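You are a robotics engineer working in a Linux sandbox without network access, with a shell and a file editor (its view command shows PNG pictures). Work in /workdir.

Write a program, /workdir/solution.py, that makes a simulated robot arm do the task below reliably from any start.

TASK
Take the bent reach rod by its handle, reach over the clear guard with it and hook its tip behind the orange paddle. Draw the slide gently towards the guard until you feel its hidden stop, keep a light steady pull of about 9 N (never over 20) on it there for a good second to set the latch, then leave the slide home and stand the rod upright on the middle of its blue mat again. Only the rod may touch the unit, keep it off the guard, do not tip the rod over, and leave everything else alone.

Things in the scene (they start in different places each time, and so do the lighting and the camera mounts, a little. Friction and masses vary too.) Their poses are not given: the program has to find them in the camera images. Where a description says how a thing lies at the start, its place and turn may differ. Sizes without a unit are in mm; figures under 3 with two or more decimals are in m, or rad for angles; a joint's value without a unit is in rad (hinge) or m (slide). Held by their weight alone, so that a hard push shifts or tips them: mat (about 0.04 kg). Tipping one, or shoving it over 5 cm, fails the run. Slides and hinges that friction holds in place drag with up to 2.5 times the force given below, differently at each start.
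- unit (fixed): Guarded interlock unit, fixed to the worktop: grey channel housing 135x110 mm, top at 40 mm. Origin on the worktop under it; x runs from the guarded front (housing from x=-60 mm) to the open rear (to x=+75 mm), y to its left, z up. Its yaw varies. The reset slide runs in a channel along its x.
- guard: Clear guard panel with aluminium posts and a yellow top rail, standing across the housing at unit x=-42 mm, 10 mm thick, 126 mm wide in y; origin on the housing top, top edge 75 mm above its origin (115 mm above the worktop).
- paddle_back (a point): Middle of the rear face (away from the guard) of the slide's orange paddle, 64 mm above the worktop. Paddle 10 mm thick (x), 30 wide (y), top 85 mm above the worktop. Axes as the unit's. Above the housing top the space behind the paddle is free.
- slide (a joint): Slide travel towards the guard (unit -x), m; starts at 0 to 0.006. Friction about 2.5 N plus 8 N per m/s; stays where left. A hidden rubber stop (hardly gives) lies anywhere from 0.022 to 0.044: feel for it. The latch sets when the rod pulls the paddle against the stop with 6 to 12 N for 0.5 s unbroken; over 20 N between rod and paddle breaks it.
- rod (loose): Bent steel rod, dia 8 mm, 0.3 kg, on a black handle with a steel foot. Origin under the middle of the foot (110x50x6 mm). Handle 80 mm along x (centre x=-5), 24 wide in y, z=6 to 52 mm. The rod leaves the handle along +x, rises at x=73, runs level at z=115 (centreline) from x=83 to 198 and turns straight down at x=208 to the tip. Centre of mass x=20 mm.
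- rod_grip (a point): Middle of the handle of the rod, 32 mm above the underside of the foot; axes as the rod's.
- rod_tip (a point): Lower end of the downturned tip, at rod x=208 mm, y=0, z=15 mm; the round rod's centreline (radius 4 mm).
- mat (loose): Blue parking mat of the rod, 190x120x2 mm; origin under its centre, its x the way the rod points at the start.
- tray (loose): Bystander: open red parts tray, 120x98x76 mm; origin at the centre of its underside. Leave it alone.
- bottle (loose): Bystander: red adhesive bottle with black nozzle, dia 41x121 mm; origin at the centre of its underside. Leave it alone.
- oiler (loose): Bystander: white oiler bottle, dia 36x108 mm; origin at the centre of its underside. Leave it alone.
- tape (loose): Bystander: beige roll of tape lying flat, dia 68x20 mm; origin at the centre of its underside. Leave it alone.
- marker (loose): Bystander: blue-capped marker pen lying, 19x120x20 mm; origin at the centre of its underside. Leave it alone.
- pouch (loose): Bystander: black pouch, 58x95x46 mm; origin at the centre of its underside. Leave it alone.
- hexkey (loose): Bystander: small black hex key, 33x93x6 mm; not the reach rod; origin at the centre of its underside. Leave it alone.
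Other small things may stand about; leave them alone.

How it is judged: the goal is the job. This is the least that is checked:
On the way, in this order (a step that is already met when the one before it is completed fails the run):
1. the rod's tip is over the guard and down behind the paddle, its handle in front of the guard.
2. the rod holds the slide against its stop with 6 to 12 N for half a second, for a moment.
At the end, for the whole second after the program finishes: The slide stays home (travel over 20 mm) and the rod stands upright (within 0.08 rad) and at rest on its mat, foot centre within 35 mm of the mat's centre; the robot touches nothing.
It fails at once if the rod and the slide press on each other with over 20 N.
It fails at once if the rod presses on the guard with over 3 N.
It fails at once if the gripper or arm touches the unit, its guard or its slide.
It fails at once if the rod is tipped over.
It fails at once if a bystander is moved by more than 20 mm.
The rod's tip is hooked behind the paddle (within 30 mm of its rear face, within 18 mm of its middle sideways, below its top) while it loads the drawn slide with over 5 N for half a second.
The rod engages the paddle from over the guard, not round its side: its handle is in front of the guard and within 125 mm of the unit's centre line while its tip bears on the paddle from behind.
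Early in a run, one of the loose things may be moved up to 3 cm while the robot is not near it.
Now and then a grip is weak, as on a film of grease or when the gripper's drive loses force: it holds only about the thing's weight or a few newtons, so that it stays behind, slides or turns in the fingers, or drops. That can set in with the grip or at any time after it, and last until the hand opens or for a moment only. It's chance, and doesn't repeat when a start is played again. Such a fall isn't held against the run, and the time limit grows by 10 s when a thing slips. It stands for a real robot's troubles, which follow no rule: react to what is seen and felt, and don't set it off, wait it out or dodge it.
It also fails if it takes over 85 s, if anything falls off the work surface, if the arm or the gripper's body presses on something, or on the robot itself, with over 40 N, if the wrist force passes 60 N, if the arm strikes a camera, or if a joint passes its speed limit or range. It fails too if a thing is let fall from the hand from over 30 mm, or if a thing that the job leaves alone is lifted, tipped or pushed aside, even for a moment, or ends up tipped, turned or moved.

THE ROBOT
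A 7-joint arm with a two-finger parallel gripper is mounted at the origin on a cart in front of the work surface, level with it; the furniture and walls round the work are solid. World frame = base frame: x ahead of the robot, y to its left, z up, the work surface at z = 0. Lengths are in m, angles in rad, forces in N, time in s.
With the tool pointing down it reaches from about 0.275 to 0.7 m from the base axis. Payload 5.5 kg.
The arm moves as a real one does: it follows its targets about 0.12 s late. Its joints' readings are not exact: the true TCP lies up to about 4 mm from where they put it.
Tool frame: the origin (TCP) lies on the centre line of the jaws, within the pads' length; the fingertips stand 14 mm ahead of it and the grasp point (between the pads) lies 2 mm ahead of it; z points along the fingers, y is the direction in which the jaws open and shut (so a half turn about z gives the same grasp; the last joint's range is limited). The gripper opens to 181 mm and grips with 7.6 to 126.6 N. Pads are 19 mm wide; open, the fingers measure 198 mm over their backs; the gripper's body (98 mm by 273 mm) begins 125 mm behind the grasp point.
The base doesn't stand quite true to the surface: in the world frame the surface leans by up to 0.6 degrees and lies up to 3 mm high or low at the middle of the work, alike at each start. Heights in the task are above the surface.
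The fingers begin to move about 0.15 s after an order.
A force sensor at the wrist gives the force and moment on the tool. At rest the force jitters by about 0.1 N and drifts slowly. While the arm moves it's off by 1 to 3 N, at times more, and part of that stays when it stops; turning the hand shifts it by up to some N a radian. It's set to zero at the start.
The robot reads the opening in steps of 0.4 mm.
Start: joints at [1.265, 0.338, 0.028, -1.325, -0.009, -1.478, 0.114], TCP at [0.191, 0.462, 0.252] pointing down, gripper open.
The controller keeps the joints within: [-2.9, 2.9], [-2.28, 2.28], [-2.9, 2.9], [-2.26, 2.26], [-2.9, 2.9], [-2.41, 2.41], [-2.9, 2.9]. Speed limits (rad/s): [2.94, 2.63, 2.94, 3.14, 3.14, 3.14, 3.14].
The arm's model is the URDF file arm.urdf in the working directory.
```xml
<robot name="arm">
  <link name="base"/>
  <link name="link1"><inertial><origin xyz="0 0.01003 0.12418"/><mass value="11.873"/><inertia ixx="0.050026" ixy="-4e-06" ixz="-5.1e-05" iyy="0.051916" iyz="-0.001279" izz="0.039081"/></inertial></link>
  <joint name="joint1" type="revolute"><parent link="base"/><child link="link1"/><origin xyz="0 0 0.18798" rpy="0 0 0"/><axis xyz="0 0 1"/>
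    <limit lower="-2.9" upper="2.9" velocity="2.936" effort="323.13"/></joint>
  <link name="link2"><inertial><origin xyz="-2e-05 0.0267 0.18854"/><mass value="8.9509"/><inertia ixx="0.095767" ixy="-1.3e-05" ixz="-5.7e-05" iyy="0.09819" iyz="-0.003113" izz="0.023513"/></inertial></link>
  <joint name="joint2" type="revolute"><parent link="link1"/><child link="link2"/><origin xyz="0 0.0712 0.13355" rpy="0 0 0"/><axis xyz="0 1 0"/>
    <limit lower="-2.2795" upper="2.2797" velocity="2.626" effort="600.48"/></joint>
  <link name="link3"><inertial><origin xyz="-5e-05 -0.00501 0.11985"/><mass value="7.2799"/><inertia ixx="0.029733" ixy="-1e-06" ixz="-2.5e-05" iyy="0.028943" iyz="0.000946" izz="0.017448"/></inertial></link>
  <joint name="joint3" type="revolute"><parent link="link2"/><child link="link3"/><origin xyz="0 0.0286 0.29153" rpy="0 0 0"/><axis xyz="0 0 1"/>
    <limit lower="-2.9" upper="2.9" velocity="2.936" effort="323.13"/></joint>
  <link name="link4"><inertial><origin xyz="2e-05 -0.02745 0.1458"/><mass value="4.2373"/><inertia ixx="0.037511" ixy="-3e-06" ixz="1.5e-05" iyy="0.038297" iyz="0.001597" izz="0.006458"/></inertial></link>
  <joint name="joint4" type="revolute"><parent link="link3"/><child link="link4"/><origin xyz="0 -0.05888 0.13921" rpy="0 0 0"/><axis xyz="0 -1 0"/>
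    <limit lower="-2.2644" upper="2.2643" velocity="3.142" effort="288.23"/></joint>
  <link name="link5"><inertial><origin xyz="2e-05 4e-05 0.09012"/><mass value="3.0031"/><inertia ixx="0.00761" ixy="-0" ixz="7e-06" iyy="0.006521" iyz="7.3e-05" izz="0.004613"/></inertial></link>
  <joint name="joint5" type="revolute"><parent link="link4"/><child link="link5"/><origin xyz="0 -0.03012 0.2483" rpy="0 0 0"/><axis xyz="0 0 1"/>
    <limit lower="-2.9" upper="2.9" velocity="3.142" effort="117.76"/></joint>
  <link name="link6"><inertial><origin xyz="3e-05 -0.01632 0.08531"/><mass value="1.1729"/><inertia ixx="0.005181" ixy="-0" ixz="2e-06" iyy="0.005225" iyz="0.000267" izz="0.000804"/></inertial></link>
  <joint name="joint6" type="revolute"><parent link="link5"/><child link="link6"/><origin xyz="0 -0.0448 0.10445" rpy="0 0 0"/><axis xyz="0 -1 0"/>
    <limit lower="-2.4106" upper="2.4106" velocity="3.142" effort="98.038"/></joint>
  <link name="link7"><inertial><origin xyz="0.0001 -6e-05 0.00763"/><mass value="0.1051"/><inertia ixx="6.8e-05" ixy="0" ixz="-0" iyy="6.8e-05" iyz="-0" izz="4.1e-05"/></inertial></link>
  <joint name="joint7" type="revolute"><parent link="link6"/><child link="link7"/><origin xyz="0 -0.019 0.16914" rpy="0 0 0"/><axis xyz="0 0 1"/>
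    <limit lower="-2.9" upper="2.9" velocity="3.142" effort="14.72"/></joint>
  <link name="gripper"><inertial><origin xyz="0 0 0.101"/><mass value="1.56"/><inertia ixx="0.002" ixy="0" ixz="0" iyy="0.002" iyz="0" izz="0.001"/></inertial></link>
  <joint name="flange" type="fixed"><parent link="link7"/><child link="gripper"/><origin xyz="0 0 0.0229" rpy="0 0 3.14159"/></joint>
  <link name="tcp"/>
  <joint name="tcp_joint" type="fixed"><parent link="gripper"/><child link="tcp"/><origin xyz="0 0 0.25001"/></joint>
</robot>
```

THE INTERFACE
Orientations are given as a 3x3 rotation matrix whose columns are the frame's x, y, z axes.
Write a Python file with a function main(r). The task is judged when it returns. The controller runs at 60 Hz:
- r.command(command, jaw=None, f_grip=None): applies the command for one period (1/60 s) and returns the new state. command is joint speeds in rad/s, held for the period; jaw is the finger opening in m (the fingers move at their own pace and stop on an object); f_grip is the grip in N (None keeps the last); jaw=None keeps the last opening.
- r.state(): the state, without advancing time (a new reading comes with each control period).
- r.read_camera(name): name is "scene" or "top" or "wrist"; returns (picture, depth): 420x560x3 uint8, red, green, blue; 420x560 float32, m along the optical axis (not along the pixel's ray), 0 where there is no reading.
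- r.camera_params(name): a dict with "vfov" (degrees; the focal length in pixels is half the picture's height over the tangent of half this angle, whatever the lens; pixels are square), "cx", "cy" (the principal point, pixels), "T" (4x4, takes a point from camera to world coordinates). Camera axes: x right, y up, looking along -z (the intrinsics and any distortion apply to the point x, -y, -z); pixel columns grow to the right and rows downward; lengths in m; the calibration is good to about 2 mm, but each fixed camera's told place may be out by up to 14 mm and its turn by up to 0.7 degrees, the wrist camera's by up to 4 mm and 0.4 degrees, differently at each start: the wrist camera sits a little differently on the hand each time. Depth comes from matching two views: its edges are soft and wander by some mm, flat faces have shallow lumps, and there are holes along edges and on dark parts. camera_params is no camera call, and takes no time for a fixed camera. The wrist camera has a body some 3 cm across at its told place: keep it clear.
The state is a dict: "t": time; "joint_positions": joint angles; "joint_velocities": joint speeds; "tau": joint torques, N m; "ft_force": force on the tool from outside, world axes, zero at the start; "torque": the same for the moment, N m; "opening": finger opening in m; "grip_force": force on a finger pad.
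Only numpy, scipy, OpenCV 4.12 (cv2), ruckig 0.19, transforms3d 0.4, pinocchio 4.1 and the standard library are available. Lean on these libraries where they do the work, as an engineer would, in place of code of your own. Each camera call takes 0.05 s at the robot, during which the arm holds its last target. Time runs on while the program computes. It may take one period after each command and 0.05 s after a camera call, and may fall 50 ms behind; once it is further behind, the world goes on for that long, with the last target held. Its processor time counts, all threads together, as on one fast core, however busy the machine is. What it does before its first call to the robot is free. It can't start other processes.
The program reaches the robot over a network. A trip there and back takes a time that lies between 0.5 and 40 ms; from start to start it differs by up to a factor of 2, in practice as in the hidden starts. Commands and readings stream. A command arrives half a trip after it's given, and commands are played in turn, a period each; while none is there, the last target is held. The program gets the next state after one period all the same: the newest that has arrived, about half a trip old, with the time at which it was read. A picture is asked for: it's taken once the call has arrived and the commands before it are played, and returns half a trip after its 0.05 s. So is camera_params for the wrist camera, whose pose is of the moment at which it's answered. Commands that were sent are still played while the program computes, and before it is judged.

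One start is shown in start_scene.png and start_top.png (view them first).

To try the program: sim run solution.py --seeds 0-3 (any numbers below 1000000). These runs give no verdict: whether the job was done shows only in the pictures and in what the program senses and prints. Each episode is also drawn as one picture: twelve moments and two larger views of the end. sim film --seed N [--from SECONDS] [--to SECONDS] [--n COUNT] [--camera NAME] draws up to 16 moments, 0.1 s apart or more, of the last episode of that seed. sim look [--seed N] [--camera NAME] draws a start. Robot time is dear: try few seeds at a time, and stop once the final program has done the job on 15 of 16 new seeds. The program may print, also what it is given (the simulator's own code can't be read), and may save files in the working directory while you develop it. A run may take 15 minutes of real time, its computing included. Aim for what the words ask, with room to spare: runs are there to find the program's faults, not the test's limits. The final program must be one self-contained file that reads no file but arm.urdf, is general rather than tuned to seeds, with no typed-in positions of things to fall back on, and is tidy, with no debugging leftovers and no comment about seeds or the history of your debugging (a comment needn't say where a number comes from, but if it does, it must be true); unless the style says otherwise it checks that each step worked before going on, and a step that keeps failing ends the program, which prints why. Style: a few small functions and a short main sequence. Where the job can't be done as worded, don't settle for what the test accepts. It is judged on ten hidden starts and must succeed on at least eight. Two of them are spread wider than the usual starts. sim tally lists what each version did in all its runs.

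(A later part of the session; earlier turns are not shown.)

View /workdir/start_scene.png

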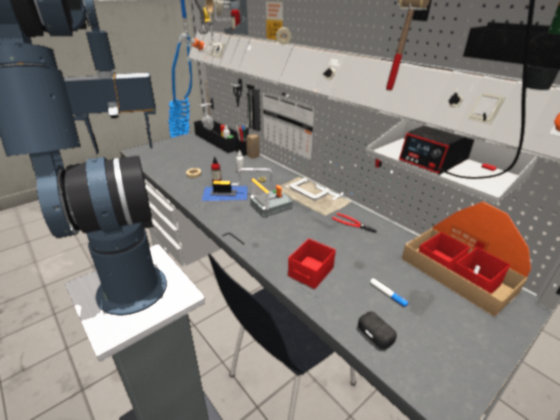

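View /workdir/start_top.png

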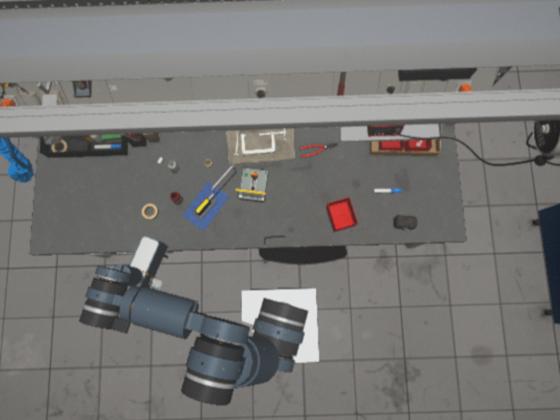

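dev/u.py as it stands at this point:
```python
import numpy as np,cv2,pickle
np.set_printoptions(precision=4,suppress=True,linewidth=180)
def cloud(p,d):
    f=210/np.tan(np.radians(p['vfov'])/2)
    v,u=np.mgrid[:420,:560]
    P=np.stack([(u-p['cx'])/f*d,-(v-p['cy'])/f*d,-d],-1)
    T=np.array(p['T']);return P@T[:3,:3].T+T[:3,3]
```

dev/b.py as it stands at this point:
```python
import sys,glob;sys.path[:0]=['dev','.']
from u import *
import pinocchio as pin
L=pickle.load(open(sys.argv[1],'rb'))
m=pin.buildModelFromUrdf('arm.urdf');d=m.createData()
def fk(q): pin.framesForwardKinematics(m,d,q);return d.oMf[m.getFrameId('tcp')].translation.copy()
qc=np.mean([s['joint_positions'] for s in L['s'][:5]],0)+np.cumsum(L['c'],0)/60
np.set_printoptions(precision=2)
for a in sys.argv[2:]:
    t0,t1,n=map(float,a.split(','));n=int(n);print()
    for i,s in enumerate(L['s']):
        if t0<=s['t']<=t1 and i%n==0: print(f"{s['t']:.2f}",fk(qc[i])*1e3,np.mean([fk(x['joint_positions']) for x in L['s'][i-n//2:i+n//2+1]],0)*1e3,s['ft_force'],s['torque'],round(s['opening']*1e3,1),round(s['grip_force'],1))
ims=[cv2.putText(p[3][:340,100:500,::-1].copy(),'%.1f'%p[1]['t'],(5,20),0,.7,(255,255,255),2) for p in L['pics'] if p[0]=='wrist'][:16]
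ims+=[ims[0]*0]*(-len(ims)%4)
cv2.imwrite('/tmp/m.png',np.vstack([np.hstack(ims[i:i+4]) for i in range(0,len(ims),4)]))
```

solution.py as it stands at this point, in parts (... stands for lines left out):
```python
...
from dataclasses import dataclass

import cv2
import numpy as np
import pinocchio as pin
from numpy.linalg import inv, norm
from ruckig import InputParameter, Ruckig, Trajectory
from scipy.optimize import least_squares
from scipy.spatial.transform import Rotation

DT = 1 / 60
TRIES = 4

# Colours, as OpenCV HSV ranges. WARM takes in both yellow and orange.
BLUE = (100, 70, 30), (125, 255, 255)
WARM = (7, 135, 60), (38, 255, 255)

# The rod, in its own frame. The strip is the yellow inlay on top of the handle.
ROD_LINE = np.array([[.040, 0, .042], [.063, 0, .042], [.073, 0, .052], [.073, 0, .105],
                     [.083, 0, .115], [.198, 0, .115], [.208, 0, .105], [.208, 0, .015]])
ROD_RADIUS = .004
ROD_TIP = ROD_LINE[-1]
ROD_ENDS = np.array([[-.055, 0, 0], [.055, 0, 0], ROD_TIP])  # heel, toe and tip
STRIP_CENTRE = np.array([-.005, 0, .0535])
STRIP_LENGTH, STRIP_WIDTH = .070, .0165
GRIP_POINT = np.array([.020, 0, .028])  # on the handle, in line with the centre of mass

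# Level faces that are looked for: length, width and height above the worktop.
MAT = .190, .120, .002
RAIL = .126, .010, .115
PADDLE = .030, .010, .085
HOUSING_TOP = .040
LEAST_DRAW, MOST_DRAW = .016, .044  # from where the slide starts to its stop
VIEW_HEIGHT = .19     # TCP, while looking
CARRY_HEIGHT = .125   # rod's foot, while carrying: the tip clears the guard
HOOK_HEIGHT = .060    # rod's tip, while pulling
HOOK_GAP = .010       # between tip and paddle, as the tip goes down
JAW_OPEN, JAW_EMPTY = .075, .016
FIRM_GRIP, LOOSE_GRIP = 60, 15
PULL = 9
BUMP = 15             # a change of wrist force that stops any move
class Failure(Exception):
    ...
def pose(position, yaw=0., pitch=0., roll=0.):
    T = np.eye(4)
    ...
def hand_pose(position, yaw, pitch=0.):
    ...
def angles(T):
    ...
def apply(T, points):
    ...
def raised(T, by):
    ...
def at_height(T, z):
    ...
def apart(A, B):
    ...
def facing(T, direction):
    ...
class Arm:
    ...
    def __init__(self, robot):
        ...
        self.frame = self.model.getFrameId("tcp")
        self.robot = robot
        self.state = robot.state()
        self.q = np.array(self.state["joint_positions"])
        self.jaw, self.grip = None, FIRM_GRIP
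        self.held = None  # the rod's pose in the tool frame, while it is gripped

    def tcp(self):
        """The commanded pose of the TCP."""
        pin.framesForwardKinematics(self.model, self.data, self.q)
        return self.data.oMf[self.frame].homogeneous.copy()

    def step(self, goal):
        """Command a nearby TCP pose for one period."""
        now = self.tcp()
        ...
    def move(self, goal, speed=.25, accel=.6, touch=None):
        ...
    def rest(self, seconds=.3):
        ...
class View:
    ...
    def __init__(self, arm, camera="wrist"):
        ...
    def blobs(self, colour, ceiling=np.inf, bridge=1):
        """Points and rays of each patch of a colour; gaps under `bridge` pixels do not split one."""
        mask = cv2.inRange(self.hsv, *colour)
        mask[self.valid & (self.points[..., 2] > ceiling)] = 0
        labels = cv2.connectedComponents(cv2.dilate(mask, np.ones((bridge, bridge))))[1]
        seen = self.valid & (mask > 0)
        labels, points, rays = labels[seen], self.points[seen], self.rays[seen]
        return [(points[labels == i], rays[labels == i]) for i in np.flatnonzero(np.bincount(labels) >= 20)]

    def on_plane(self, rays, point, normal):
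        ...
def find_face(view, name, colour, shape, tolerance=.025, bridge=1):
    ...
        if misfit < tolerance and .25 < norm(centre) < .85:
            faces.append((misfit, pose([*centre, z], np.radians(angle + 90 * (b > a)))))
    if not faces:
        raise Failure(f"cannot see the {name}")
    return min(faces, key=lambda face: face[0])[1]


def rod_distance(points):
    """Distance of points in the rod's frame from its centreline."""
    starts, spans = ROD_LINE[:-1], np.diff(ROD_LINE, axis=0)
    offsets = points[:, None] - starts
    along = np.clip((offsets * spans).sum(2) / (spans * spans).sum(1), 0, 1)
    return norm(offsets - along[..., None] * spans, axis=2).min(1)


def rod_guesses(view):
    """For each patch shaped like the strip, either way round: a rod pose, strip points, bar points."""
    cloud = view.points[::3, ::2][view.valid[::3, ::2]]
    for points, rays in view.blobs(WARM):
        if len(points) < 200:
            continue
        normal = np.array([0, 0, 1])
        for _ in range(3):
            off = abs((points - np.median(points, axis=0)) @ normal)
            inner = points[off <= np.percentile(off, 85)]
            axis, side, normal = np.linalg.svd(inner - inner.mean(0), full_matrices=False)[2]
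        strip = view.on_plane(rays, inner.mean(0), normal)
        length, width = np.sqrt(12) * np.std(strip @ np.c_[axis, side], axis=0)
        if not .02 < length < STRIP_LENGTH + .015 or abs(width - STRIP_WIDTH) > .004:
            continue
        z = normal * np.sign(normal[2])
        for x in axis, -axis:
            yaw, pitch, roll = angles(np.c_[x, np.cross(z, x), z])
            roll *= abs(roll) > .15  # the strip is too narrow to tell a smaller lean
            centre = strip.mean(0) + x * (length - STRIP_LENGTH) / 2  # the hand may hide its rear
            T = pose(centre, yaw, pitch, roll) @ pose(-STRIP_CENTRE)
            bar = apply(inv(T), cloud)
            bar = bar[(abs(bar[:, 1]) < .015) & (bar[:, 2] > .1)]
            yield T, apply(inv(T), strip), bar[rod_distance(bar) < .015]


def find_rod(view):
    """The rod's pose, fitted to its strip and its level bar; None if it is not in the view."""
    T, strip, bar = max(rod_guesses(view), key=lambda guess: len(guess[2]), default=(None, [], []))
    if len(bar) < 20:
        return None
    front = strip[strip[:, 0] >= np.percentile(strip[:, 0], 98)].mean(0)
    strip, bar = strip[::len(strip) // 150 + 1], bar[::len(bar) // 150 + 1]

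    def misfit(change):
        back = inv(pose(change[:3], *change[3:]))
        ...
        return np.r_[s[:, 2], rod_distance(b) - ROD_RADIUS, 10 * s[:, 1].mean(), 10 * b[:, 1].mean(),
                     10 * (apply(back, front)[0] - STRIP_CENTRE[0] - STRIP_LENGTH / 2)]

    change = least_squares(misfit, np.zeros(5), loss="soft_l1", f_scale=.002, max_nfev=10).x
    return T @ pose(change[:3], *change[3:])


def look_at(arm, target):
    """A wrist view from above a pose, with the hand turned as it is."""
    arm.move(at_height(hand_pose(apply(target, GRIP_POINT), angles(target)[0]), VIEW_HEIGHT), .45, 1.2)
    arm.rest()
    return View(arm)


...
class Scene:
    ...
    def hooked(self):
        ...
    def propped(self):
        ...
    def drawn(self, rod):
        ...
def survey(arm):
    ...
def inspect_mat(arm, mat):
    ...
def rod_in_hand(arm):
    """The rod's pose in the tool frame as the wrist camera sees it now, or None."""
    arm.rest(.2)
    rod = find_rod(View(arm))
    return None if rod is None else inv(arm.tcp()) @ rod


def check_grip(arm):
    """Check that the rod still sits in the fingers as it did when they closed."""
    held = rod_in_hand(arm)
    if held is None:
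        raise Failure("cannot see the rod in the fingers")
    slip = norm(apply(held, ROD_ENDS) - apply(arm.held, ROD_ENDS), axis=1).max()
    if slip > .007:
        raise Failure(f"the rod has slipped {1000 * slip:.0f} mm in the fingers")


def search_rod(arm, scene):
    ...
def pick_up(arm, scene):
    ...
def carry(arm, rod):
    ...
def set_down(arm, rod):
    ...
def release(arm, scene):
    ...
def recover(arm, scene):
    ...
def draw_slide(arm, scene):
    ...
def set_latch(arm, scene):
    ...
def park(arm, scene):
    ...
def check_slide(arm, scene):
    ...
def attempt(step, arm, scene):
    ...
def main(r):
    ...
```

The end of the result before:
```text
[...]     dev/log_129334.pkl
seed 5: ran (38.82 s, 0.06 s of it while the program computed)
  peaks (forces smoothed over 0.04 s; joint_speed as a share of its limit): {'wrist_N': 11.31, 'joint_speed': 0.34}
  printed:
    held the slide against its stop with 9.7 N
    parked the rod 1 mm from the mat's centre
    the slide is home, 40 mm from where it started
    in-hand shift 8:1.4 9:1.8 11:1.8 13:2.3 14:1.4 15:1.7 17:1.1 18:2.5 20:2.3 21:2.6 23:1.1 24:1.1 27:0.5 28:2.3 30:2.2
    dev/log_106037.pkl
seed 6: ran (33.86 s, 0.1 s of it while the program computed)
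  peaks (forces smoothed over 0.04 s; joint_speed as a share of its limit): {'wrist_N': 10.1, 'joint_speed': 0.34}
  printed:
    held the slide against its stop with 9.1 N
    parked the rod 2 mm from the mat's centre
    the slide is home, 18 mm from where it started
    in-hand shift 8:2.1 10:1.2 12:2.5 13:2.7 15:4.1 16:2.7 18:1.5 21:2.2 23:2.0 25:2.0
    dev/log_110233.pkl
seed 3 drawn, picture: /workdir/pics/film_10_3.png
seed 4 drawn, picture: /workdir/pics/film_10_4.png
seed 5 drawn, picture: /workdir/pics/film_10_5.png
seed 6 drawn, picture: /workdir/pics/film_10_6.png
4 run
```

```bash
cd /workdir; cat > dev/c.py <<'E'
import sys,glob;sys.path[:0]=['dev','.']
from u import *
import solution as S
class Fake:
    def __init__(s,p): s.p=p
    def state(s): return s.p[1]
    def camera_params(s,n): return s.p[2]
    def read_camera(s,n): return s.p[3],s.p[4]
def arm(p): return S.Arm(Fake(p))
if __name__=='__main__':
  np.set_printoptions(precision=2)
  for f in sys.argv[1:]:
    L=pickle.load(open(f,'rb'));A=[];tq=[]
    for p in L['pics']:
        if p[0]=='wrist' and p[1]['opening']<.03:
            a=arm(p);T=S.find_rod(S.View(a))
            if T is None: print('none',p[1]['t']);continue
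            H=S.hand_pose(S.GRIP_POINT,0)@np.linalg.inv(a.tcp())@T;A.append(np.r_[H[:3,3]*1e3,np.degrees(S.angles(H))])
            tq.append(p[1]['torque']@T[:3,1])
    A=np.array(A);print(f,A.mean(0),A.std(0),np.ptp(A,axis=0),np.round(tq[1]-L['pics'][3][1]['torque']@-arm(L['pics'][3]).tcp()[:3,1],3))
E
python3 dev/c.py dev/log_1*.pkl; sim film --seed 6 --from 12 --to 23 --n 4 --camera top
```

```text
dev/log_106037.pkl [ 0.18 -2.54 -0.01  0.67  0.36 -0.01] [0.42 0.66 0.25 0.42 0.29 0.02] [1.6  2.59 0.97 1.57 1.1  0.1 ] 0.03
dev/log_110233.pkl [ 0.39 -2.66  0.03  0.73  0.43  0.  ] [0.57 1.06 0.15 0.61 0.21 0.03] [1.86 3.96 0.48 2.35 0.68 0.14] 0.01
dev/log_129334.pkl [ 0.51 -0.8   0.76  0.28  0.18  0.  ] [0.22 0.99 0.14 0.59 0.14 0.04] [0.74 3.23 0.55 2.09 0.45 0.12] 0.021
dev/log_132838.pkl [ 0.46 -1.08  0.56  0.1   0.65 -0.01] [0.41 1.   0.19 0.58 0.25 0.05] [1.38 3.83 0.64 2.05 0.84 0.22] 0.046
picture: /workdir/pics/part_0_6.png
```

View /workdir/pics/part_0_6.png

```bash
cd /workdir; python3 -c "
import sys;sys.path[:0]=['dev','.']
from c import *
L=pickle.load(open('dev/log_132838.pkl','rb'));ims=[]
for p in L['pics'][4:13]:
    a=arm(p);v=S.View(a);T,st,bar=max(S.rod_guesses(v),key=lambda g:len(g[2]))
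    G=S.hand_pose(S.GRIP_POINT,0)@np.linalg.inv(a.tcp())
    st=S.apply(G@T,st);bar=S.apply(G@T,bar)
    print(np.degrees(S.angles(G@T)),st.mean(0),bar.mean(0),len(bar),np.percentile(bar[:,1],[5,50,95]))
    z=S.apply(G,v.points)[...,2];c=cv2.applyColorMap(np.clip((z-.03)/.1*255,0,255).astype('u1'),cv2.COLORMAP_TURBO);c[~v.valid]=0;ims.append(c[:340,270:390])
ims.append(L['pics'][-1][3][:340,180:420,::-1])
cv2.imwrite('/tmp/m.png',cv2.resize(np.hstack(ims[-6:]),None,fx=2,fy=2,interpolation=0))"
```

View /tmp/m.png

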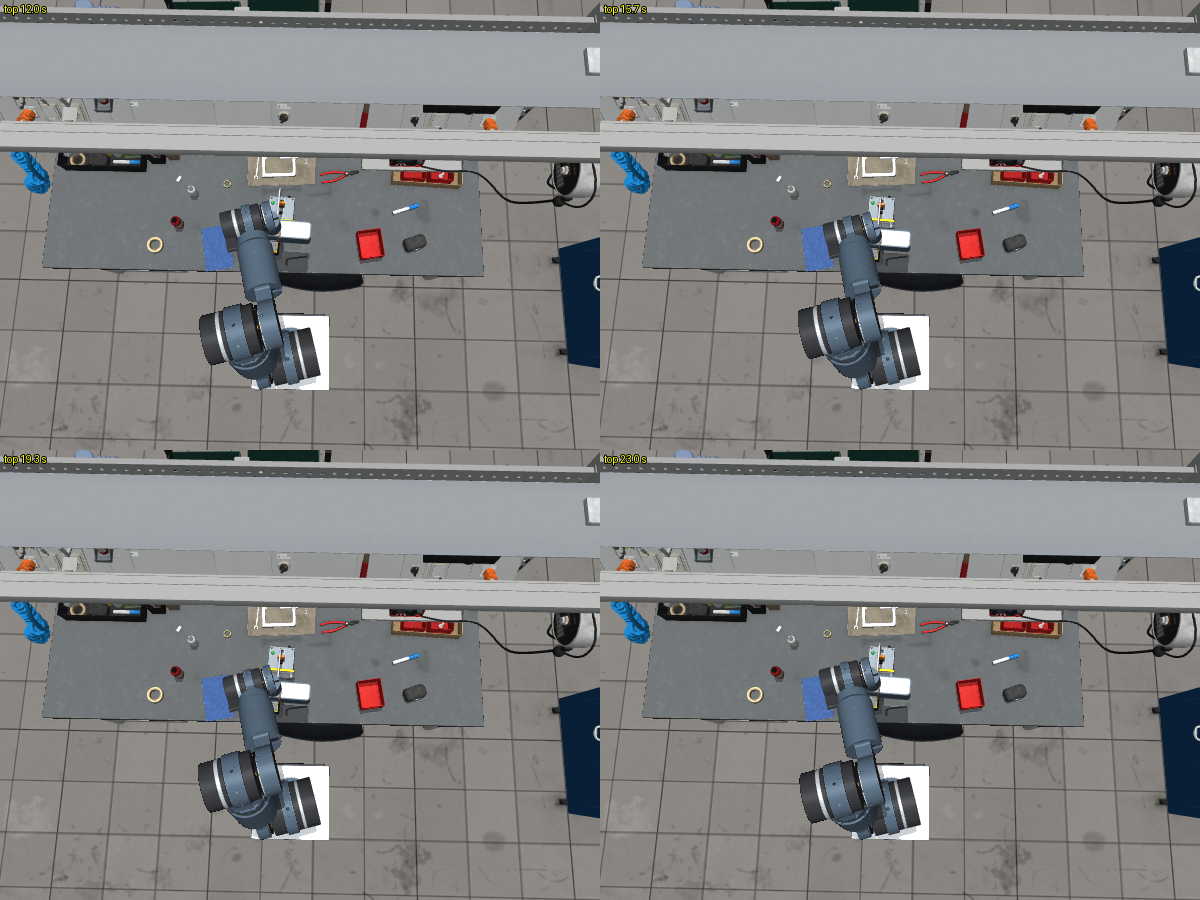

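```text
[-0.1578  0.2092 -0.2326] [-0.0025 -0.0008 -0.0084] [ 0.116  -0.0021  0.0541] 409 [-0.0066 -0.0019  0.0008]
[ 2.1046  0.4258 -0.0048] [ 0.0102 -0.0004  0.0538] [ 0.1074 -0.0009  0.117 ] 685 [-0.0044 -0.0007  0.002 ]
[ 2.0573  0.554  -0.0424] [ 0.0101 -0.0006  0.0535] [ 0.1079 -0.0011  0.1166] 680 [-0.0046 -0.0009  0.0018]
[ 1.4499  0.536  -0.0098] [ 0.0105 -0.0004  0.0537] [ 0.1076 -0.0008  0.1171] 667 [-0.0042 -0.0006  0.002 ]
[2.1484 0.5457 0.065 ] [ 0.01   -0.0003  0.0538] [ 0.1073 -0.0008  0.1171] 676 [-0.0042 -0.0006  0.0021]
[1.7352 0.5729 0.017 ] [ 0.0105 -0.0003  0.0537] [ 0.1076 -0.0008  0.1167] 684 [-0.0044 -0.0006  0.0022]
[1.7868 0.561  0.053 ] [ 0.0101 -0.0003  0.0538] [ 0.1078 -0.0008  0.1166] 692 [-0.0044 -0.0006  0.0021]
[1.9407 0.4837 0.0609] [ 0.0101 -0.0003  0.0537] [ 0.108  -0.0008  0.1167] 683 [-0.0045 -0.0006  0.0021]
[ 1.5584  0.5716 -0.0069] [ 0.0103 -0.0003  0.0537] [ 0.1079 -0.0009  0.1168] 685 [-0.0046 -0.0007  0.002 ]
```

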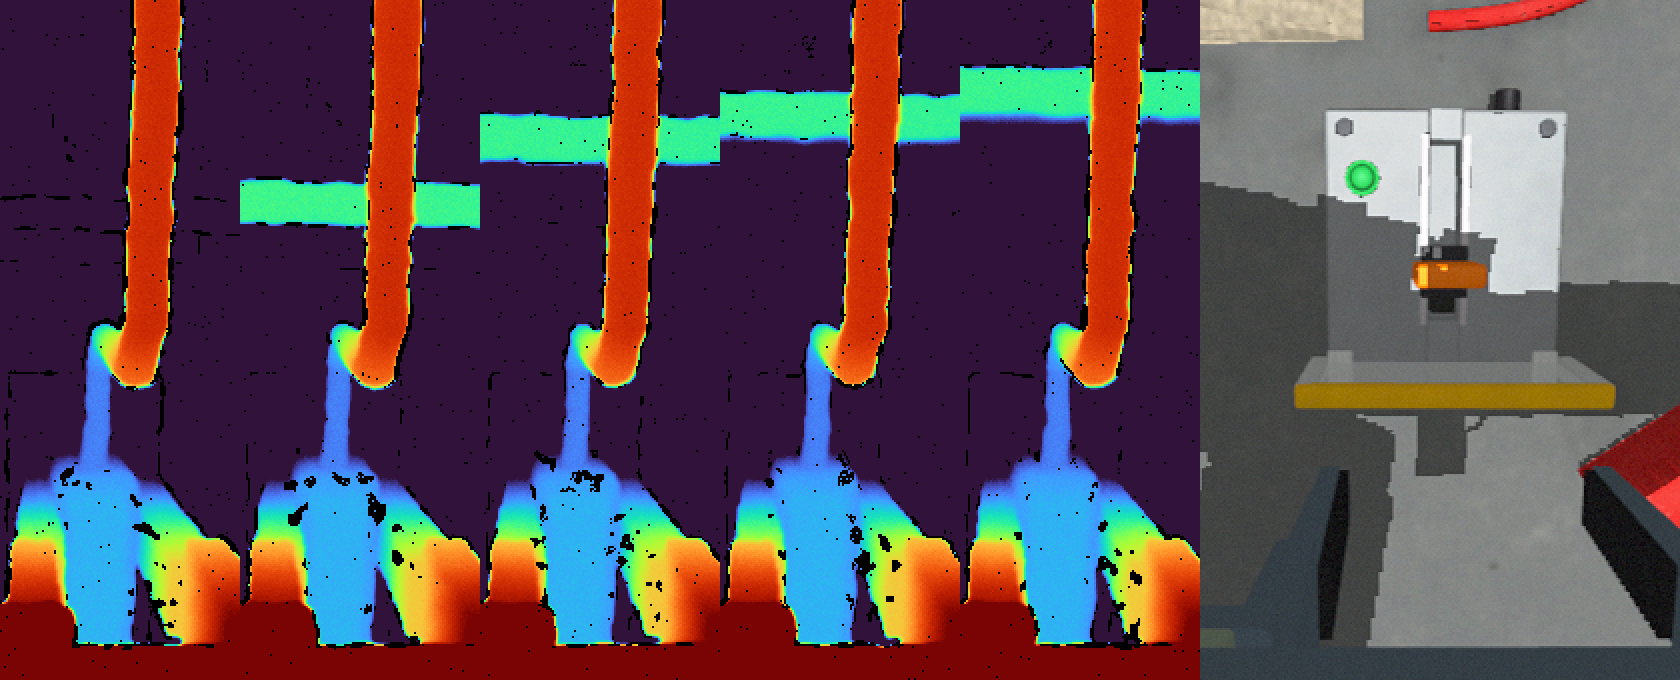

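```bash
cd /workdir; python3 - <<'E'
s=open('solution.py').read()
def rep(a,b):
    global s
    assert s.count(a)==1,a
    s=s.replace(a,b)
def cut(a,b,new=''):
    global s
    i=s.index(a);j=s.index(b,i);s=s[:i]+new+s[j:]
rep('from scipy.optimize import least_squares\n','')
cut('ROD_LINE = ','ROD_ENDS','''ROD_RADIUS = .004
ROD_TIP = np.array([.208, 0, .015])
''')
rep('STRIP_CENTRE = np','BAR_CENTRE, BAR_LENGTH = np.array([.140, 0, .118]), .110  # upper side of the level run\nSTRIP_CENTRE = np')
cut('def rod_distance','def rod_guesses')
cut('            bar = apply(inv(T), cloud)','def look_at','''            bar = apply(inv(T), cloud)
            yield T, strip.mean(0), bar[np.all(abs(bar - BAR_CENTRE) < [BAR_LENGTH / 2, .018, .015], axis=1)]


def find_rod(view):
    """The rod's pose, from its strip and its level bar; None if it is not in the view."""
    T, strip, bar = max(rod_guesses(view), key=lambda guess: len(guess[2]), default=(None, None, []))
    if len(bar) < 20:
        return None
    pivot, bar = apply(inv(T), strip), np.median(bar, axis=0)
    _, yaw, rise = (bar - BAR_CENTRE) / (bar - pivot)[0]
    return T @ pose(pivot, yaw, -rise) @ pose(-pivot)


''')
rep('a rod pose, strip points, bar points.','rod pose, patch centre, bar points.')
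rep('''    def tcp(self):
        """The commanded pose of the TCP."""
        pin.framesForwardKinematics(self.model, self.data, self.q)''','''    def tcp(self, measured=False):
        """The pose of the TCP, as commanded or as the joints report it."""
        pin.framesForwardKinematics(self.model, self.data, self.state["joint_positions"] if measured else self.q)''')
rep('inv(arm.tcp()) @ rod','inv(arm.tcp(measured=True)) @ rod')
rep('if slip > .007','if slip > .005')
open('solution.py','w').write(s)
E
python3 dev/c.py dev/log_1*.pkl
cat >> dev/rec.py <<'E'
    out = []
    for p in (log['pics'][1], log['pics'][-1]):
        m = cv2.inRange(cv2.cvtColor(p[3], cv2.COLOR_RGB2HSV), (50, 90, 30), (85, 255, 255)) > 0
        m[230:] = 0
        out.append(np.median(p[3][m], 0) if m.any() else None)
    print('lamp', *out, 'min grip', min([round(s['grip_force']) for s in log['s'] if 8.5 < s['t'] < 25] or [0]))
E
python3 -c "
import sys,glob;sys.path[:0]=['dev','.']
from c import *
for f in glob.glob('dev/log_1*'):
  L=pickle.load(open(f,'rb'))
  for p in (L['pics'][1],L['pics'][-1]):
    m = cv2.inRange(cv2.cvtColor(p[3], cv2.COLOR_RGB2HSV), (50, 90, 30), (85, 255, 255)) > 0;m[230:]=0;print(np.median(p[3][m],0),end='')
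  print()
"
cat solution.py dev/rec.py > dev/t.py; sim run dev/t.py --seeds 7-12
```

```text
dev/log_106037.pkl [ 1.59 -1.39 -0.34  0.13 -0.24 -0.01] [0.11 0.06 0.06 0.06 0.05 0.02] [0.34 0.22 0.24 0.18 0.16 0.1 ] 0.03
dev/log_110233.pkl [ 2.5  -1.6  -0.29  0.26 -0.19  0.  ] [0.13 0.04 0.06 0.04 0.09 0.03] [0.5  0.14 0.19 0.12 0.24 0.14] 0.009
dev/log_129334.pkl [ 1.76 -0.39  0.45  0.23 -0.41  0.  ] [0.09 0.12 0.07 0.04 0.05 0.04] [0.27 0.47 0.26 0.14 0.17 0.12] 0.02
dev/log_132838.pkl [ 2.29 -0.34  0.22 -0.2   0.01 -0.01] [0.08 0.11 0.06 0.03 0.04 0.05] [0.3  0.47 0.25 0.15 0.14 0.21] 0.046
[ 31.  157.5  71. ][ 33.  165.5  74. ]
[ 39. 151.  74.][ 53.  233.  110.5]
[ 44. 156.  75.][ 46.  164.5  78.5]
[ 30. 112.  52.][ 50. 221. 100.]
seed 7: ran (36.02 s, 0.12 s of it while the program computed)
  peaks (forces smoothed over 0.04 s; joint_speed as a share of its limit): {'wrist_N': 10.88, 'joint_speed': 0.35}
  printed:
    held the slide against its stop with 9.1 N
    parked the rod 1 mm from the mat's centre
    the slide is home, 34 mm from where it started
    in-hand shift 8:0.3 10:0.2 11:0.1 13:0.4 15:0.5 16:0.5 17:0.2 18:0.2 19:0.4 21:0.3 24:0.4 26:0.3 27:0.3
    dev/log_124772.pkl
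    lamp [ 28. 111.  54.] [ 43. 200.  93.] min grip 60
seed 8: ran (33.57 s, 0.07 s of it while the program computed)
  peaks (forces smoothed over 0.04 s; joint_speed as a share of its limit): {'wrist_N': 10.16, 'joint_speed': 0.42}
  printed:
    held the slide against its stop with 9.2 N
    parked the rod 0 mm from the mat's centre
    the slide is home, 22 mm from where it started
    in-hand shift 8:0.5 10:0.2 12:0.4 13:0.2 15:0.8 16:0.5 17:0.5 19:0.4 22:0.2 23:0.3 25:0.7
    dev/log_104734.pkl
    lamp [ 31. 136.  61.] [ 52.5 225.  100. ] min grip 60
seed 9: ran (46.32 s, 0.07 s of it while the program computed)
  peaks (forces smoothed over 0.04 s; joint_speed as a share of its limit): {'wrist_N': 9.96, 'joint_speed': 0.46}
  printed:
    set_latch at 9.8 s: the rod has slipped 8 mm in the fingers
    held the slide against its stop with 9.0 N
    parked the rod 0 mm from the mat's centre
    the slide is home, 25 mm from where it started
    in-hand shift 9:0.3 10:8.4 10:8.2 20:0.3 21:0.3 23:0.2 25:0.2 27:0.5 27:0.3 29:0.3 30:0.2 31:0.5 34:0.3 35:0.2 38:0.6
    dev/log_108686.pkl
    lamp [ 58.  171.5  87. ] [ 62. 174.  91.] min grip 0
seed 10: ran (5.36 s)
  peaks (forces smoothed over 0.04 s; joint_speed as a share of its limit): {'wrist_N': 2.2, 'joint_speed': 0.36}
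  printed:
    stopped: cannot see the mat
    in-hand shift
    dev/log_119208.pkl
    lamp [ 40.  153.5  72. ] None min grip 0
seed 11: ran (37.58 s, 0.06 s of it while the program computed)
  peaks (forces smoothed over 0.04 s; joint_speed as a share of its limit): {'wrist_N': 9.91, 'joint_speed': 0.36}
  printed:
    held the slide against its stop with 9.3 N
    parked the rod 0 mm from the mat's centre
    the slide is home, 35 mm from where it started
    in-hand shift 9:0.3 10:0.3 12:0.2 14:0.2 15:0.3 16:0.4 17:0.1 19:0.2 20:0.2 21:0.2 23:0.2 26:0.1 27:0.2 29:0.2
    dev/log_102765.pkl
    lamp [ 38. 164.  77.] [ 38. 163.  77.] min grip 60
seed 12: ran (37.01 s, 0.06 s of it while the program computed)
  peaks (forces smoothed over 0.04 s; joint_speed as a share of its limit): {'wrist_N': 9.89, 'joint_speed': 0.49}
  printed:
    held the slide against its stop with 9.1 N
    parked the rod 0 mm from the mat's centre
    the slide is home, 33 mm from where it started
    in-hand shift 8:0.7 10:0.5 12:0.3 13:0.3 15:0.5 16:0.9 17:0.3 19:0.2 20:0.3 22:0.3 25:0.5 26:0.7 29:0.6
    dev/log_106378.pkl
    lamp [ 42. 199.  92.] [ 45.  207.5  98. ] min grip 60
seed 7 drawn, picture: /workdir/pics/film_16_7.png
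seed 8 drawn, picture: /workdir/pics/film_16_8.png
seed 9 drawn, picture: /workdir/pics/film_16_9.png
seed 10 drawn, picture: /workdir/pics/film_16_10.png
seed 11 drawn, picture: /workdir/pics/film_16_11.png
seed 12 drawn, picture: /workdir/pics/film_16_12.png
6 run
```

```bash
cd /workdir; python3 dev/b.py dev/log_108686.pkl 7.5,14,10; cp /tmp/m.png /tmp/m2.png; python3 -c "
import sys,glob;sys.path[:0]=['dev','.']
from c import *
L=pickle.load(open('dev/log_108686.pkl','rb'))
for p in L['pics'][4:8]:
    a=arm(p);H=S.hand_pose(S.GRIP_POINT,0)@np.linalg.inv(a.tcp())@S.find_rod(S.View(a));print(p[1]['t'],H[:3,3]*1e3,np.degrees(S.angles(H)))
L=pickle.load(open('dev/log_119208.pkl','rb'));R=[]
for p in L['pics']:
    v=S.View(arm(p));R.append(np.vstack([p[3][...,::-1],cv2.cvtColor(cv2.inRange(v.hsv,*S.BLUE),8)]))
    for P,r in v.blobs(S.BLUE,.052,17): print(p[0],len(P),cv2.minAreaRect(P[:,:2].astype('f')))
cv2.imwrite('/tmp/m.png',np.hstack(R))"
```

View /tmp/m.png

```text

7.57 [451.65 309.52  36.6 ] [451.95 309.83  36.51] [-1.08 -0.75  3.02] [0.14 0.04 0.02] 23.6 59.9
7.82 [451.65 309.52  36.66] [451.97 309.84  36.53] [-1.24 -0.66  3.03] [0.15 0.05 0.01] 23.6 59.9
7.98 [451.65 309.52  41.15] [451.93 309.81  36.74] [-0.83 -0.62 -0.21] [ 0.12 -0.03  0.03] 23.6 59.9
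8.15 [451.65 309.52  49.58] [449.54 307.58  40.78] [-1.02 -0.75 -3.69] [-0.03  0.06  0.02] 23.6 59.9
8.32 [451.65 309.52  51.6 ] [450.72 308.3   49.48] [-0.62 -0.54 -1.9 ] [ 0.06 -0.01  0.03] 23.6 59.9
8.48 [451.65 309.52  51.6 ] [452.09 309.37  52.36] [-1.02 -0.8  -3.17] [0.01 0.04 0.03] 23.6 59.9
8.73 [451.65 309.52  52.78] [452.32 309.56  52.73] [-1.   -0.44 -2.97] [0.01 0.03 0.02] 23.6 59.9
8.90 [451.65 309.52  64.6 ] [451.55 308.8   54.76] [-0.28 -0.3  -4.09] [0.03 0.03 0.02] 23.6 59.9
9.07 [451.64 309.52  91.46] [451.38 308.12  69.72] [-1.38 -0.86 -4.1 ] [0.01 0.02 0.04] 24.0 28.7
9.23 [451.64 309.52 123.05] [452.37 308.79  99.4 ] [-0.55 -0.49 -2.92] [0.02 0.04 0.03] 23.6 60.0
9.40 [451.65 309.53 145.71] [453.21 309.34 130.05] [-1.07 -0.27 -2.56] [0.02 0.04 0.01] 23.6 60.0
9.57 [451.65 309.53 152.93] [453.42 309.78 149.13] [-0.9  -0.8  -1.67] [0.04 0.02 0.03] 23.6 60.0
9.73 [451.65 309.53 153.19] [452.4  309.49 153.46] [-0.95 -0.72 -2.76] [0.01 0.04 0.02] 23.6 60.0
9.98 [451.65 309.53 153.19] [451.87 309.34 153.51] [-0.96 -0.52 -2.99] [0.02 0.03 0.03] 23.6 60.0
10.23 [451.65 309.53 153.19] [451.93 309.51 153.61] [-1.32 -0.89 -3.39] [-0.04  0.1   0.02] 23.6 60.0
10.40 [451.   311.06 153.19] [452.29 309.95 154.01] [-0.89 -0.66 -3.16] [-0.    0.04  0.04] 23.6 60.0
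10.57 [448.4  317.19 153.19] [451.17 313.01 155.45] [-1.02 -0.71 -2.81] [-0.05  0.04  0.02] 23.6 60.0
10.73 [447.55 319.18 153.19] [449.09 318.7  155.7 ] [-0.74 -0.29 -2.84] [0.07 0.04 0.02] 23.6 60.0
10.90 [447.55 319.18 150.87] [447.86 319.8  153.87] [-0.71 -0.68 -2.98] [0.01 0.02 0.01] 23.6 60.0
11.07 [447.55 319.18 135.85] [449.44 321.27 150.78] [-0.83  0.11 -1.25] [ 0.07 -0.07  0.02] 23.6 60.0
11.23 [447.54 319.17 106.85] [449.5  321.77 131.75] [-0.74 -1.03 -2.74] [-0.03  0.05  0.04] 23.6 60.0
11.40 [447.54 319.17  75.71] [448.42 321.53 101.25] [-0.54 -1.14 -3.02] [0.01 0.02 0.03] 23.6 60.0
11.57 [447.55 319.17  55.7 ] [447.3  321.28  71.71] [-1.42 -1.4  -3.57] [0.   0.01 0.02] 23.6 60.0
11.73 [447.55 319.17  50.61] [446.44 320.97  54.54] [-0.86 -0.57 -4.51] [-0.    0.    0.04] 23.6 60.0
11.90 [447.55 319.17  50.54] [447.01 320.8   51.06] [-0.88 -0.7  -2.74] [ 0.01 -0.01  0.03] 24.0 15.0
12.07 [447.55 319.17  50.54] [447.46 320.4   50.89] [-0.99 -0.82 -3.1 ] [ 0.   -0.    0.02] 24.0 15.0
12.23 [447.55 319.17  49.42] [447.51 320.12  50.71] [-0.94 -0.83 -2.96] [0.01 0.02 0.02] 24.0 15.0
12.40 [447.55 319.17  45.79] [448.06 320.4   49.72] [-0.82 -0.47 -2.53] [0.02 0.   0.02] 24.0 15.0
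12.57 [447.55 319.17  45.39] [447.78 320.05  47.  ] [-0.98 -0.8  -2.99] [0.   0.04 0.02] 24.0 15.0
12.73 [447.55 319.17  44.72] [447.89 319.6   45.86] [-0.72 -0.97 -2.85] [ 0.   -0.    0.02] 24.0 15.0
12.90 [447.55 319.17  44.06] [447.92 319.52  45.2 ] [-0.95 -0.77 -2.61] [0.02 0.02 0.03] 24.0 15.0
13.07 [447.55 319.17  43.39] [448.07 319.2   44.42] [-0.97 -0.67 -2.69] [0.   0.03 0.03] 24.0 15.0
13.23 [447.55 319.17  42.72] [448.17 319.02  43.71] [-0.94 -0.95 -2.8 ] [0.01 0.01 0.03] 24.0 15.0
13.40 [447.55 319.17  42.06] [448.36 318.84  43.09] [-1.09 -0.82 -2.89] [0.01 0.02 0.03] 24.0 15.0
13.57 [447.55 319.17  41.39] [448.35 318.86  42.42] [-0.94 -0.71 -2.93] [0.01 0.01 0.03] 24.0 15.0
13.73 [447.55 319.17  40.72] [448.33 318.85  41.74] [-0.83 -0.75 -2.97] [0.   0.01 0.05] 24.0 15.0
13.90 [447.55 319.17  40.06] [448.33 318.88  41.08] [-0.89 -0.93 -3.  ] [0.02 0.01 0.03] 24.0 15.0
5.9667 [ -0.2716  -0.184  -60.0228] [ 0.3132 -0.1368 -0.0309]
7.7667 [ 0.5774 -2.3727 -0.2597] [ 0.4535 -0.0514 -0.0079]
8.6 [ 0.448  -2.5015 -0.3182] [ 0.519  -0.0014 -0.0336]
9.9333 [-0.3366 -2.2197 -2.6684] [ 0.2651  1.5914 -0.0768]
top 64 ((0.7479639053344727, 1.1850035190582275), (0.1975838989019394, 0.09324586391448975), 33.62208938598633)
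top 59 ((0.8080413341522217, 0.7223734855651855), (0.05593794211745262, 0.02575656957924366), 86.56352996826172)
top 53 ((0.5784281492233276, -0.5360206961631775), (0.0249750055372715, 0.05399559438228607), 8.131749153137207)
top 858 ((0.44312068819999695, -0.23966801166534424), (0.1912546306848526, 0.12117084115743637), 6.691441059112549)
top 2995 ((0.25940945744514465, -1.5238456726074219), (0.10028339177370071, 0.6687795519828796), 84.61392211914062)
wrist 5111 ((0.48472142219543457, -0.23198074102401733), (0.1248537003993988, 0.1251983791589737), 89.56014251708984)
wrist 629 ((0.44383078813552856, -0.2767912447452545), (0.09866419434547424, 0.03977968171238899), 37.01275634765625)
wrist 13447 ((0.39971718192100525, -0.17623156309127808), (0.2664813995361328, 0.2727949321269989), 5.964170932769775)
```

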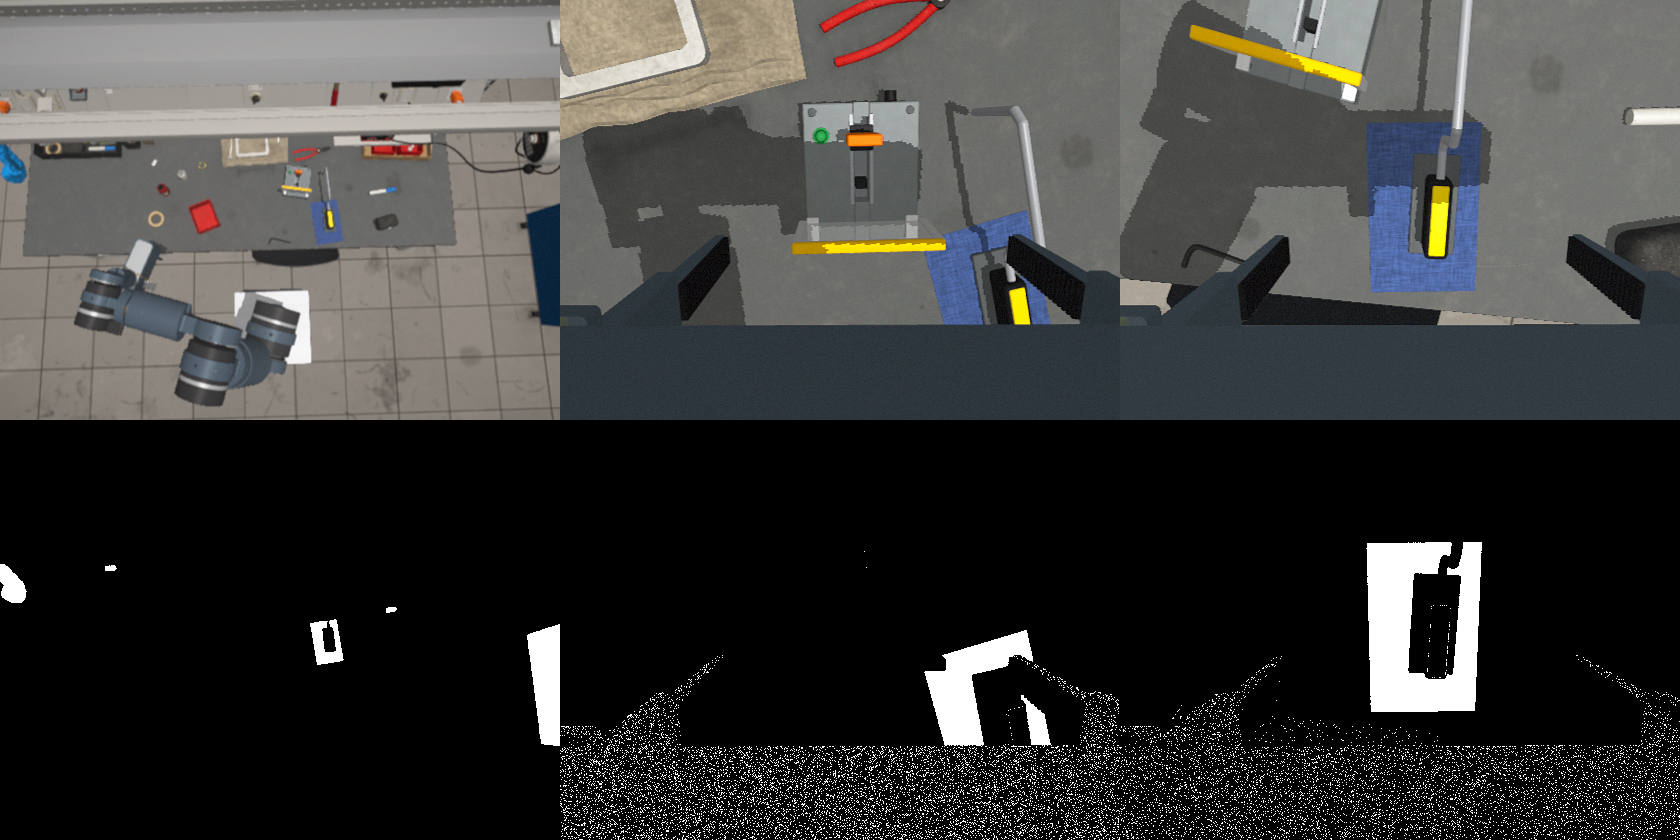

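```bash
cd /workdir; cat > dev/ed.py <<'E'
s=open('solution.py').read()
def rep(a,b):
    global s
    assert s.count(a)==1,a
    s=s.replace(a,b);open('solution.py','w').write(s)
def cut(a,b,new=''):
    global s
    i=s.index(a);j=s.index(b,i);s=s[:i]+new+s[j:];open('solution.py','w').write(s)
E
PYTHONPATH=dev python3 - <<'E'
from ed import *
rep('''        mask = cv2.inRange(self.hsv, *colour)
        mask[self.valid & (self.points[..., 2] > ceiling)] = 0
''','''        mask, z = cv2.medianBlur(cv2.inRange(self.hsv, *colour), 3), self.points[..., 2]
        mask[self.valid & ((z < -.05) | (z > ceiling))] = 0
''')
rep('BLUE = (100, 70, 30)','BLUE = (100, 70, 45)')
E
python3 dev/b.py dev/log_108686.pkl 8.85,9.2,1
# A: a failed grip check in the middle of the draw
cat solution.py dev/rec.py - > dev/tA.py <<'E'
_cg, _n = check_grip, [0]
def check_grip(arm):
    _n[0] += 1
    if _n[0] == 7: raise Failure('injected')
    _cg(arm)
E
sim run dev/tA.py --seeds 10
# B: fingers let go while hooked; C: while carrying
for v in B:16 C:11.0; do cat solution.py dev/rec.py - > dev/t${v%:*}.py <<E
def inject(s, jaw, grip): return (.027 if ${v#*:} < s['t'] < ${v#*:}+.5 else jaw), grip
E
done; sim run dev/tB.py --seeds 13;  sim run dev/tC.py --seeds 14
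```

```text

8.85 [451.65 309.52  59.35] [452.   309.25  53.18] [-0.73 -0.53 -3.3 ] [0.03 0.02 0.02] 23.6 59.9
8.87 [451.65 309.52  60.93] [451.84 309.1   53.35] [-0.59 -0.54 -3.77] [ 0.03 -0.    0.02] 23.6 59.9
8.88 [451.65 309.52  62.68] [451.69 308.96  53.64] [-0.6  -0.18 -4.24] [0.01 0.04 0.01] 23.6 59.9
8.90 [451.65 309.52  64.6 ] [451.52 308.82  54.02] [-0.28 -0.3  -4.09] [0.03 0.03 0.02] 23.6 59.9
8.92 [451.65 309.52  66.68] [451.34 308.65  54.52] [-0.74 -0.49 -4.31] [0.   0.04 0.01] 23.6 59.9
8.93 [451.64 309.52  68.93] [451.24 308.49  55.3 ] [-0.86 -0.48 -4.61] [0.01 0.05 0.02] 23.6 59.9
8.95 [451.64 309.52  71.34] [451.14 308.35  56.24] [-1.2  -0.55 -5.01] [0.02 0.03 0.03] 23.6 59.9
8.97 [451.64 309.52  73.89] [451.03 308.23  57.35] [-1.16 -0.57 -5.14] [0.01 0.04 0.01] 23.6 59.9
8.98 [451.64 309.52  76.57] [451.   308.12  58.74] [-0.68 -0.53 -5.25] [0.02 0.04 0.02] 23.6 59.9
9.00 [451.64 309.52  79.37] [450.99 308.04  60.32] [-1.01 -0.54 -4.82] [0.01 0.04 0.01] 23.6 59.9
9.02 [451.64 309.52  82.27] [451.01 307.99  62.14] [-1.25 -0.69 -4.91] [0.01 0.05 0.02] 23.6 59.9
9.03 [451.64 309.52  85.27] [451.08 307.96  64.19] [-1.23 -0.79 -5.84] [-0.01  0.    0.03] 23.6 60.0
9.05 [451.64 309.52  88.33] [451.2  308.04  66.44] [-1.24 -1.32 -5.19] [-0.02  0.05  0.01] 24.0 36.6
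9.07 [451.64 309.52  91.46] [451.28 308.05  68.88] [-1.38 -0.86 -4.1 ] [0.01 0.02 0.04] 24.0 28.7
9.08 [451.64 309.52  94.64] [451.44 308.13  71.51] [-1.54 -0.67 -3.85] [0.01 0.01 0.02] 24.0 25.4
9.10 [451.64 309.52  97.85] [451.66 308.13  74.29] [-1.59 -0.9  -3.54] [0.03 0.01 0.01] 24.0 24.0
9.12 [451.64 309.52 101.07] [451.77 308.18  77.15] [-1.58 -1.7  -4.16] [-0.06  0.1   0.03] 23.6 60.0
9.13 [451.64 309.52 104.31] [451.81 308.31  80.08] [-1.53 -1.1  -3.33] [ 0.01 -0.02  0.03] 23.6 60.0
9.15 [451.64 309.52 107.53] [451.94 308.43  83.18] [-1.09 -0.18 -3.55] [0.06 0.06 0.01] 23.6 60.0
9.17 [451.64 309.52 110.74] [452.   308.53  86.3 ] [-0.86  0.2  -3.67] [0.04 0.05 0.02] 23.6 60.0
9.18 [451.64 309.52 113.9 ] [452.08 308.58  89.5 ] [-0.78 -0.23 -3.37] [0.03 0.03 0.02] 23.6 60.0
9.20 [451.64 309.52 117.02] [452.19 308.68  92.75] [-1.17 -0.54 -3.48] [0.02 0.04 0.02] 23.6 60.0
seed 10: ran (53.68 s, 0.13 s of it while the program computed)
  peaks (forces smoothed over 0.04 s; joint_speed as a share of its limit): {'wrist_N': 12.1, 'joint_speed': 0.36}
  printed:
    set_latch at 17.0 s: injected
    held the slide against its stop with 9.0 N
    parked the rod 1 mm from the mat's centre
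    the slide is home, 30 mm from where it started
    in-hand shift 9:0.4 10:0.3 12:0.6 13:0.1 15:0.5 16:0.5 17:0.4 27:0.1 29:0.1 30:0.5 31:0.2 33:0.1 34:0.1 35:0.1 36:0.3 38:0.2 39:0.5 42:0.1 43:0.1 45:0.2
    dev/log_119208.pkl
    lamp [ 40. 154.  71.] [ 42. 163.  76.] min grip 0
seed 10 drawn, picture: /workdir/pics/film_17_10.png
1 run
seed 13: ran (59.42 s, 0.17 s of it while the program computed)
  peaks (forces smoothed over 0.04 s; joint_speed as a share of its limit): {'wrist_N': 9.99, 'joint_speed': 0.5}
  printed:
    set_latch at 16.2 s: the rod has slipped 22 mm in the fingers
    while setting the rod down: the rod has left the fingers
    set_latch at 22.5 s: the rod has slipped 16 mm in the fingers
    while setting the rod down: the rod has left the fingers
    held the slide against its stop with 9.0 N
    parked the rod 1 mm from the mat's centre
    the slide is home, 39 mm from where it started
    in-hand shift 9:0.1 10:0.4 12:0.4 14:0.2 16:0.3 16:21.7 17:49.3 23:15.6 23:16.1 29:3.7 31:4.0 32:3.9 33:3.8 35:3.7 36:3.6 37:3.6 38:3.6 40:3.6 41:3.3 42:3.4 44:3.5 47:3.9 48:3.6 50:3.7
    dev/log_129767.pkl
    lamp [ 40. 121.  63.] [ 59. 193.  98.] min grip 0
seed 13 drawn, picture: /workdir/pics/film_18_13.png
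1 run
seed 14: ran (52.13 s, 0.12 s of it while the program computed)
  peaks (forces smoothed over 0.04 s; joint_speed as a share of its limit): {'wrist_N': 16.07, 'joint_speed': 0.34}
  printed:
    set_latch at 11.4 s: the rod has slipped 133 mm in the fingers
    while setting the rod down: the rod has left the fingers
    set_latch at 19.3 s: cannot see the rod in the fingers
    set_latch at 32.8 s: the rod has slipped 34 mm in the fingers
    while setting the rod down: the hand or the rod has met something
    set_latch at 45.0 s: cannot see the rod in the fingers
    stopped: set_latch has failed 4 times
    in-hand shift 8:0.1 9:0.2 11:133.3 12:127.6 17:2.5 19:2.5 20:2.6 29:0.7 30:0.5 31:0.7 33:33.7 33:33.8 43:0.2 44:0.1
    dev/log_104775.pkl
    lamp [ 45. 106.  58.] [ 60. 190.  91.] min grip 0
seed 14 drawn, picture: /workdir/pics/film_19_14.png
1 run
```

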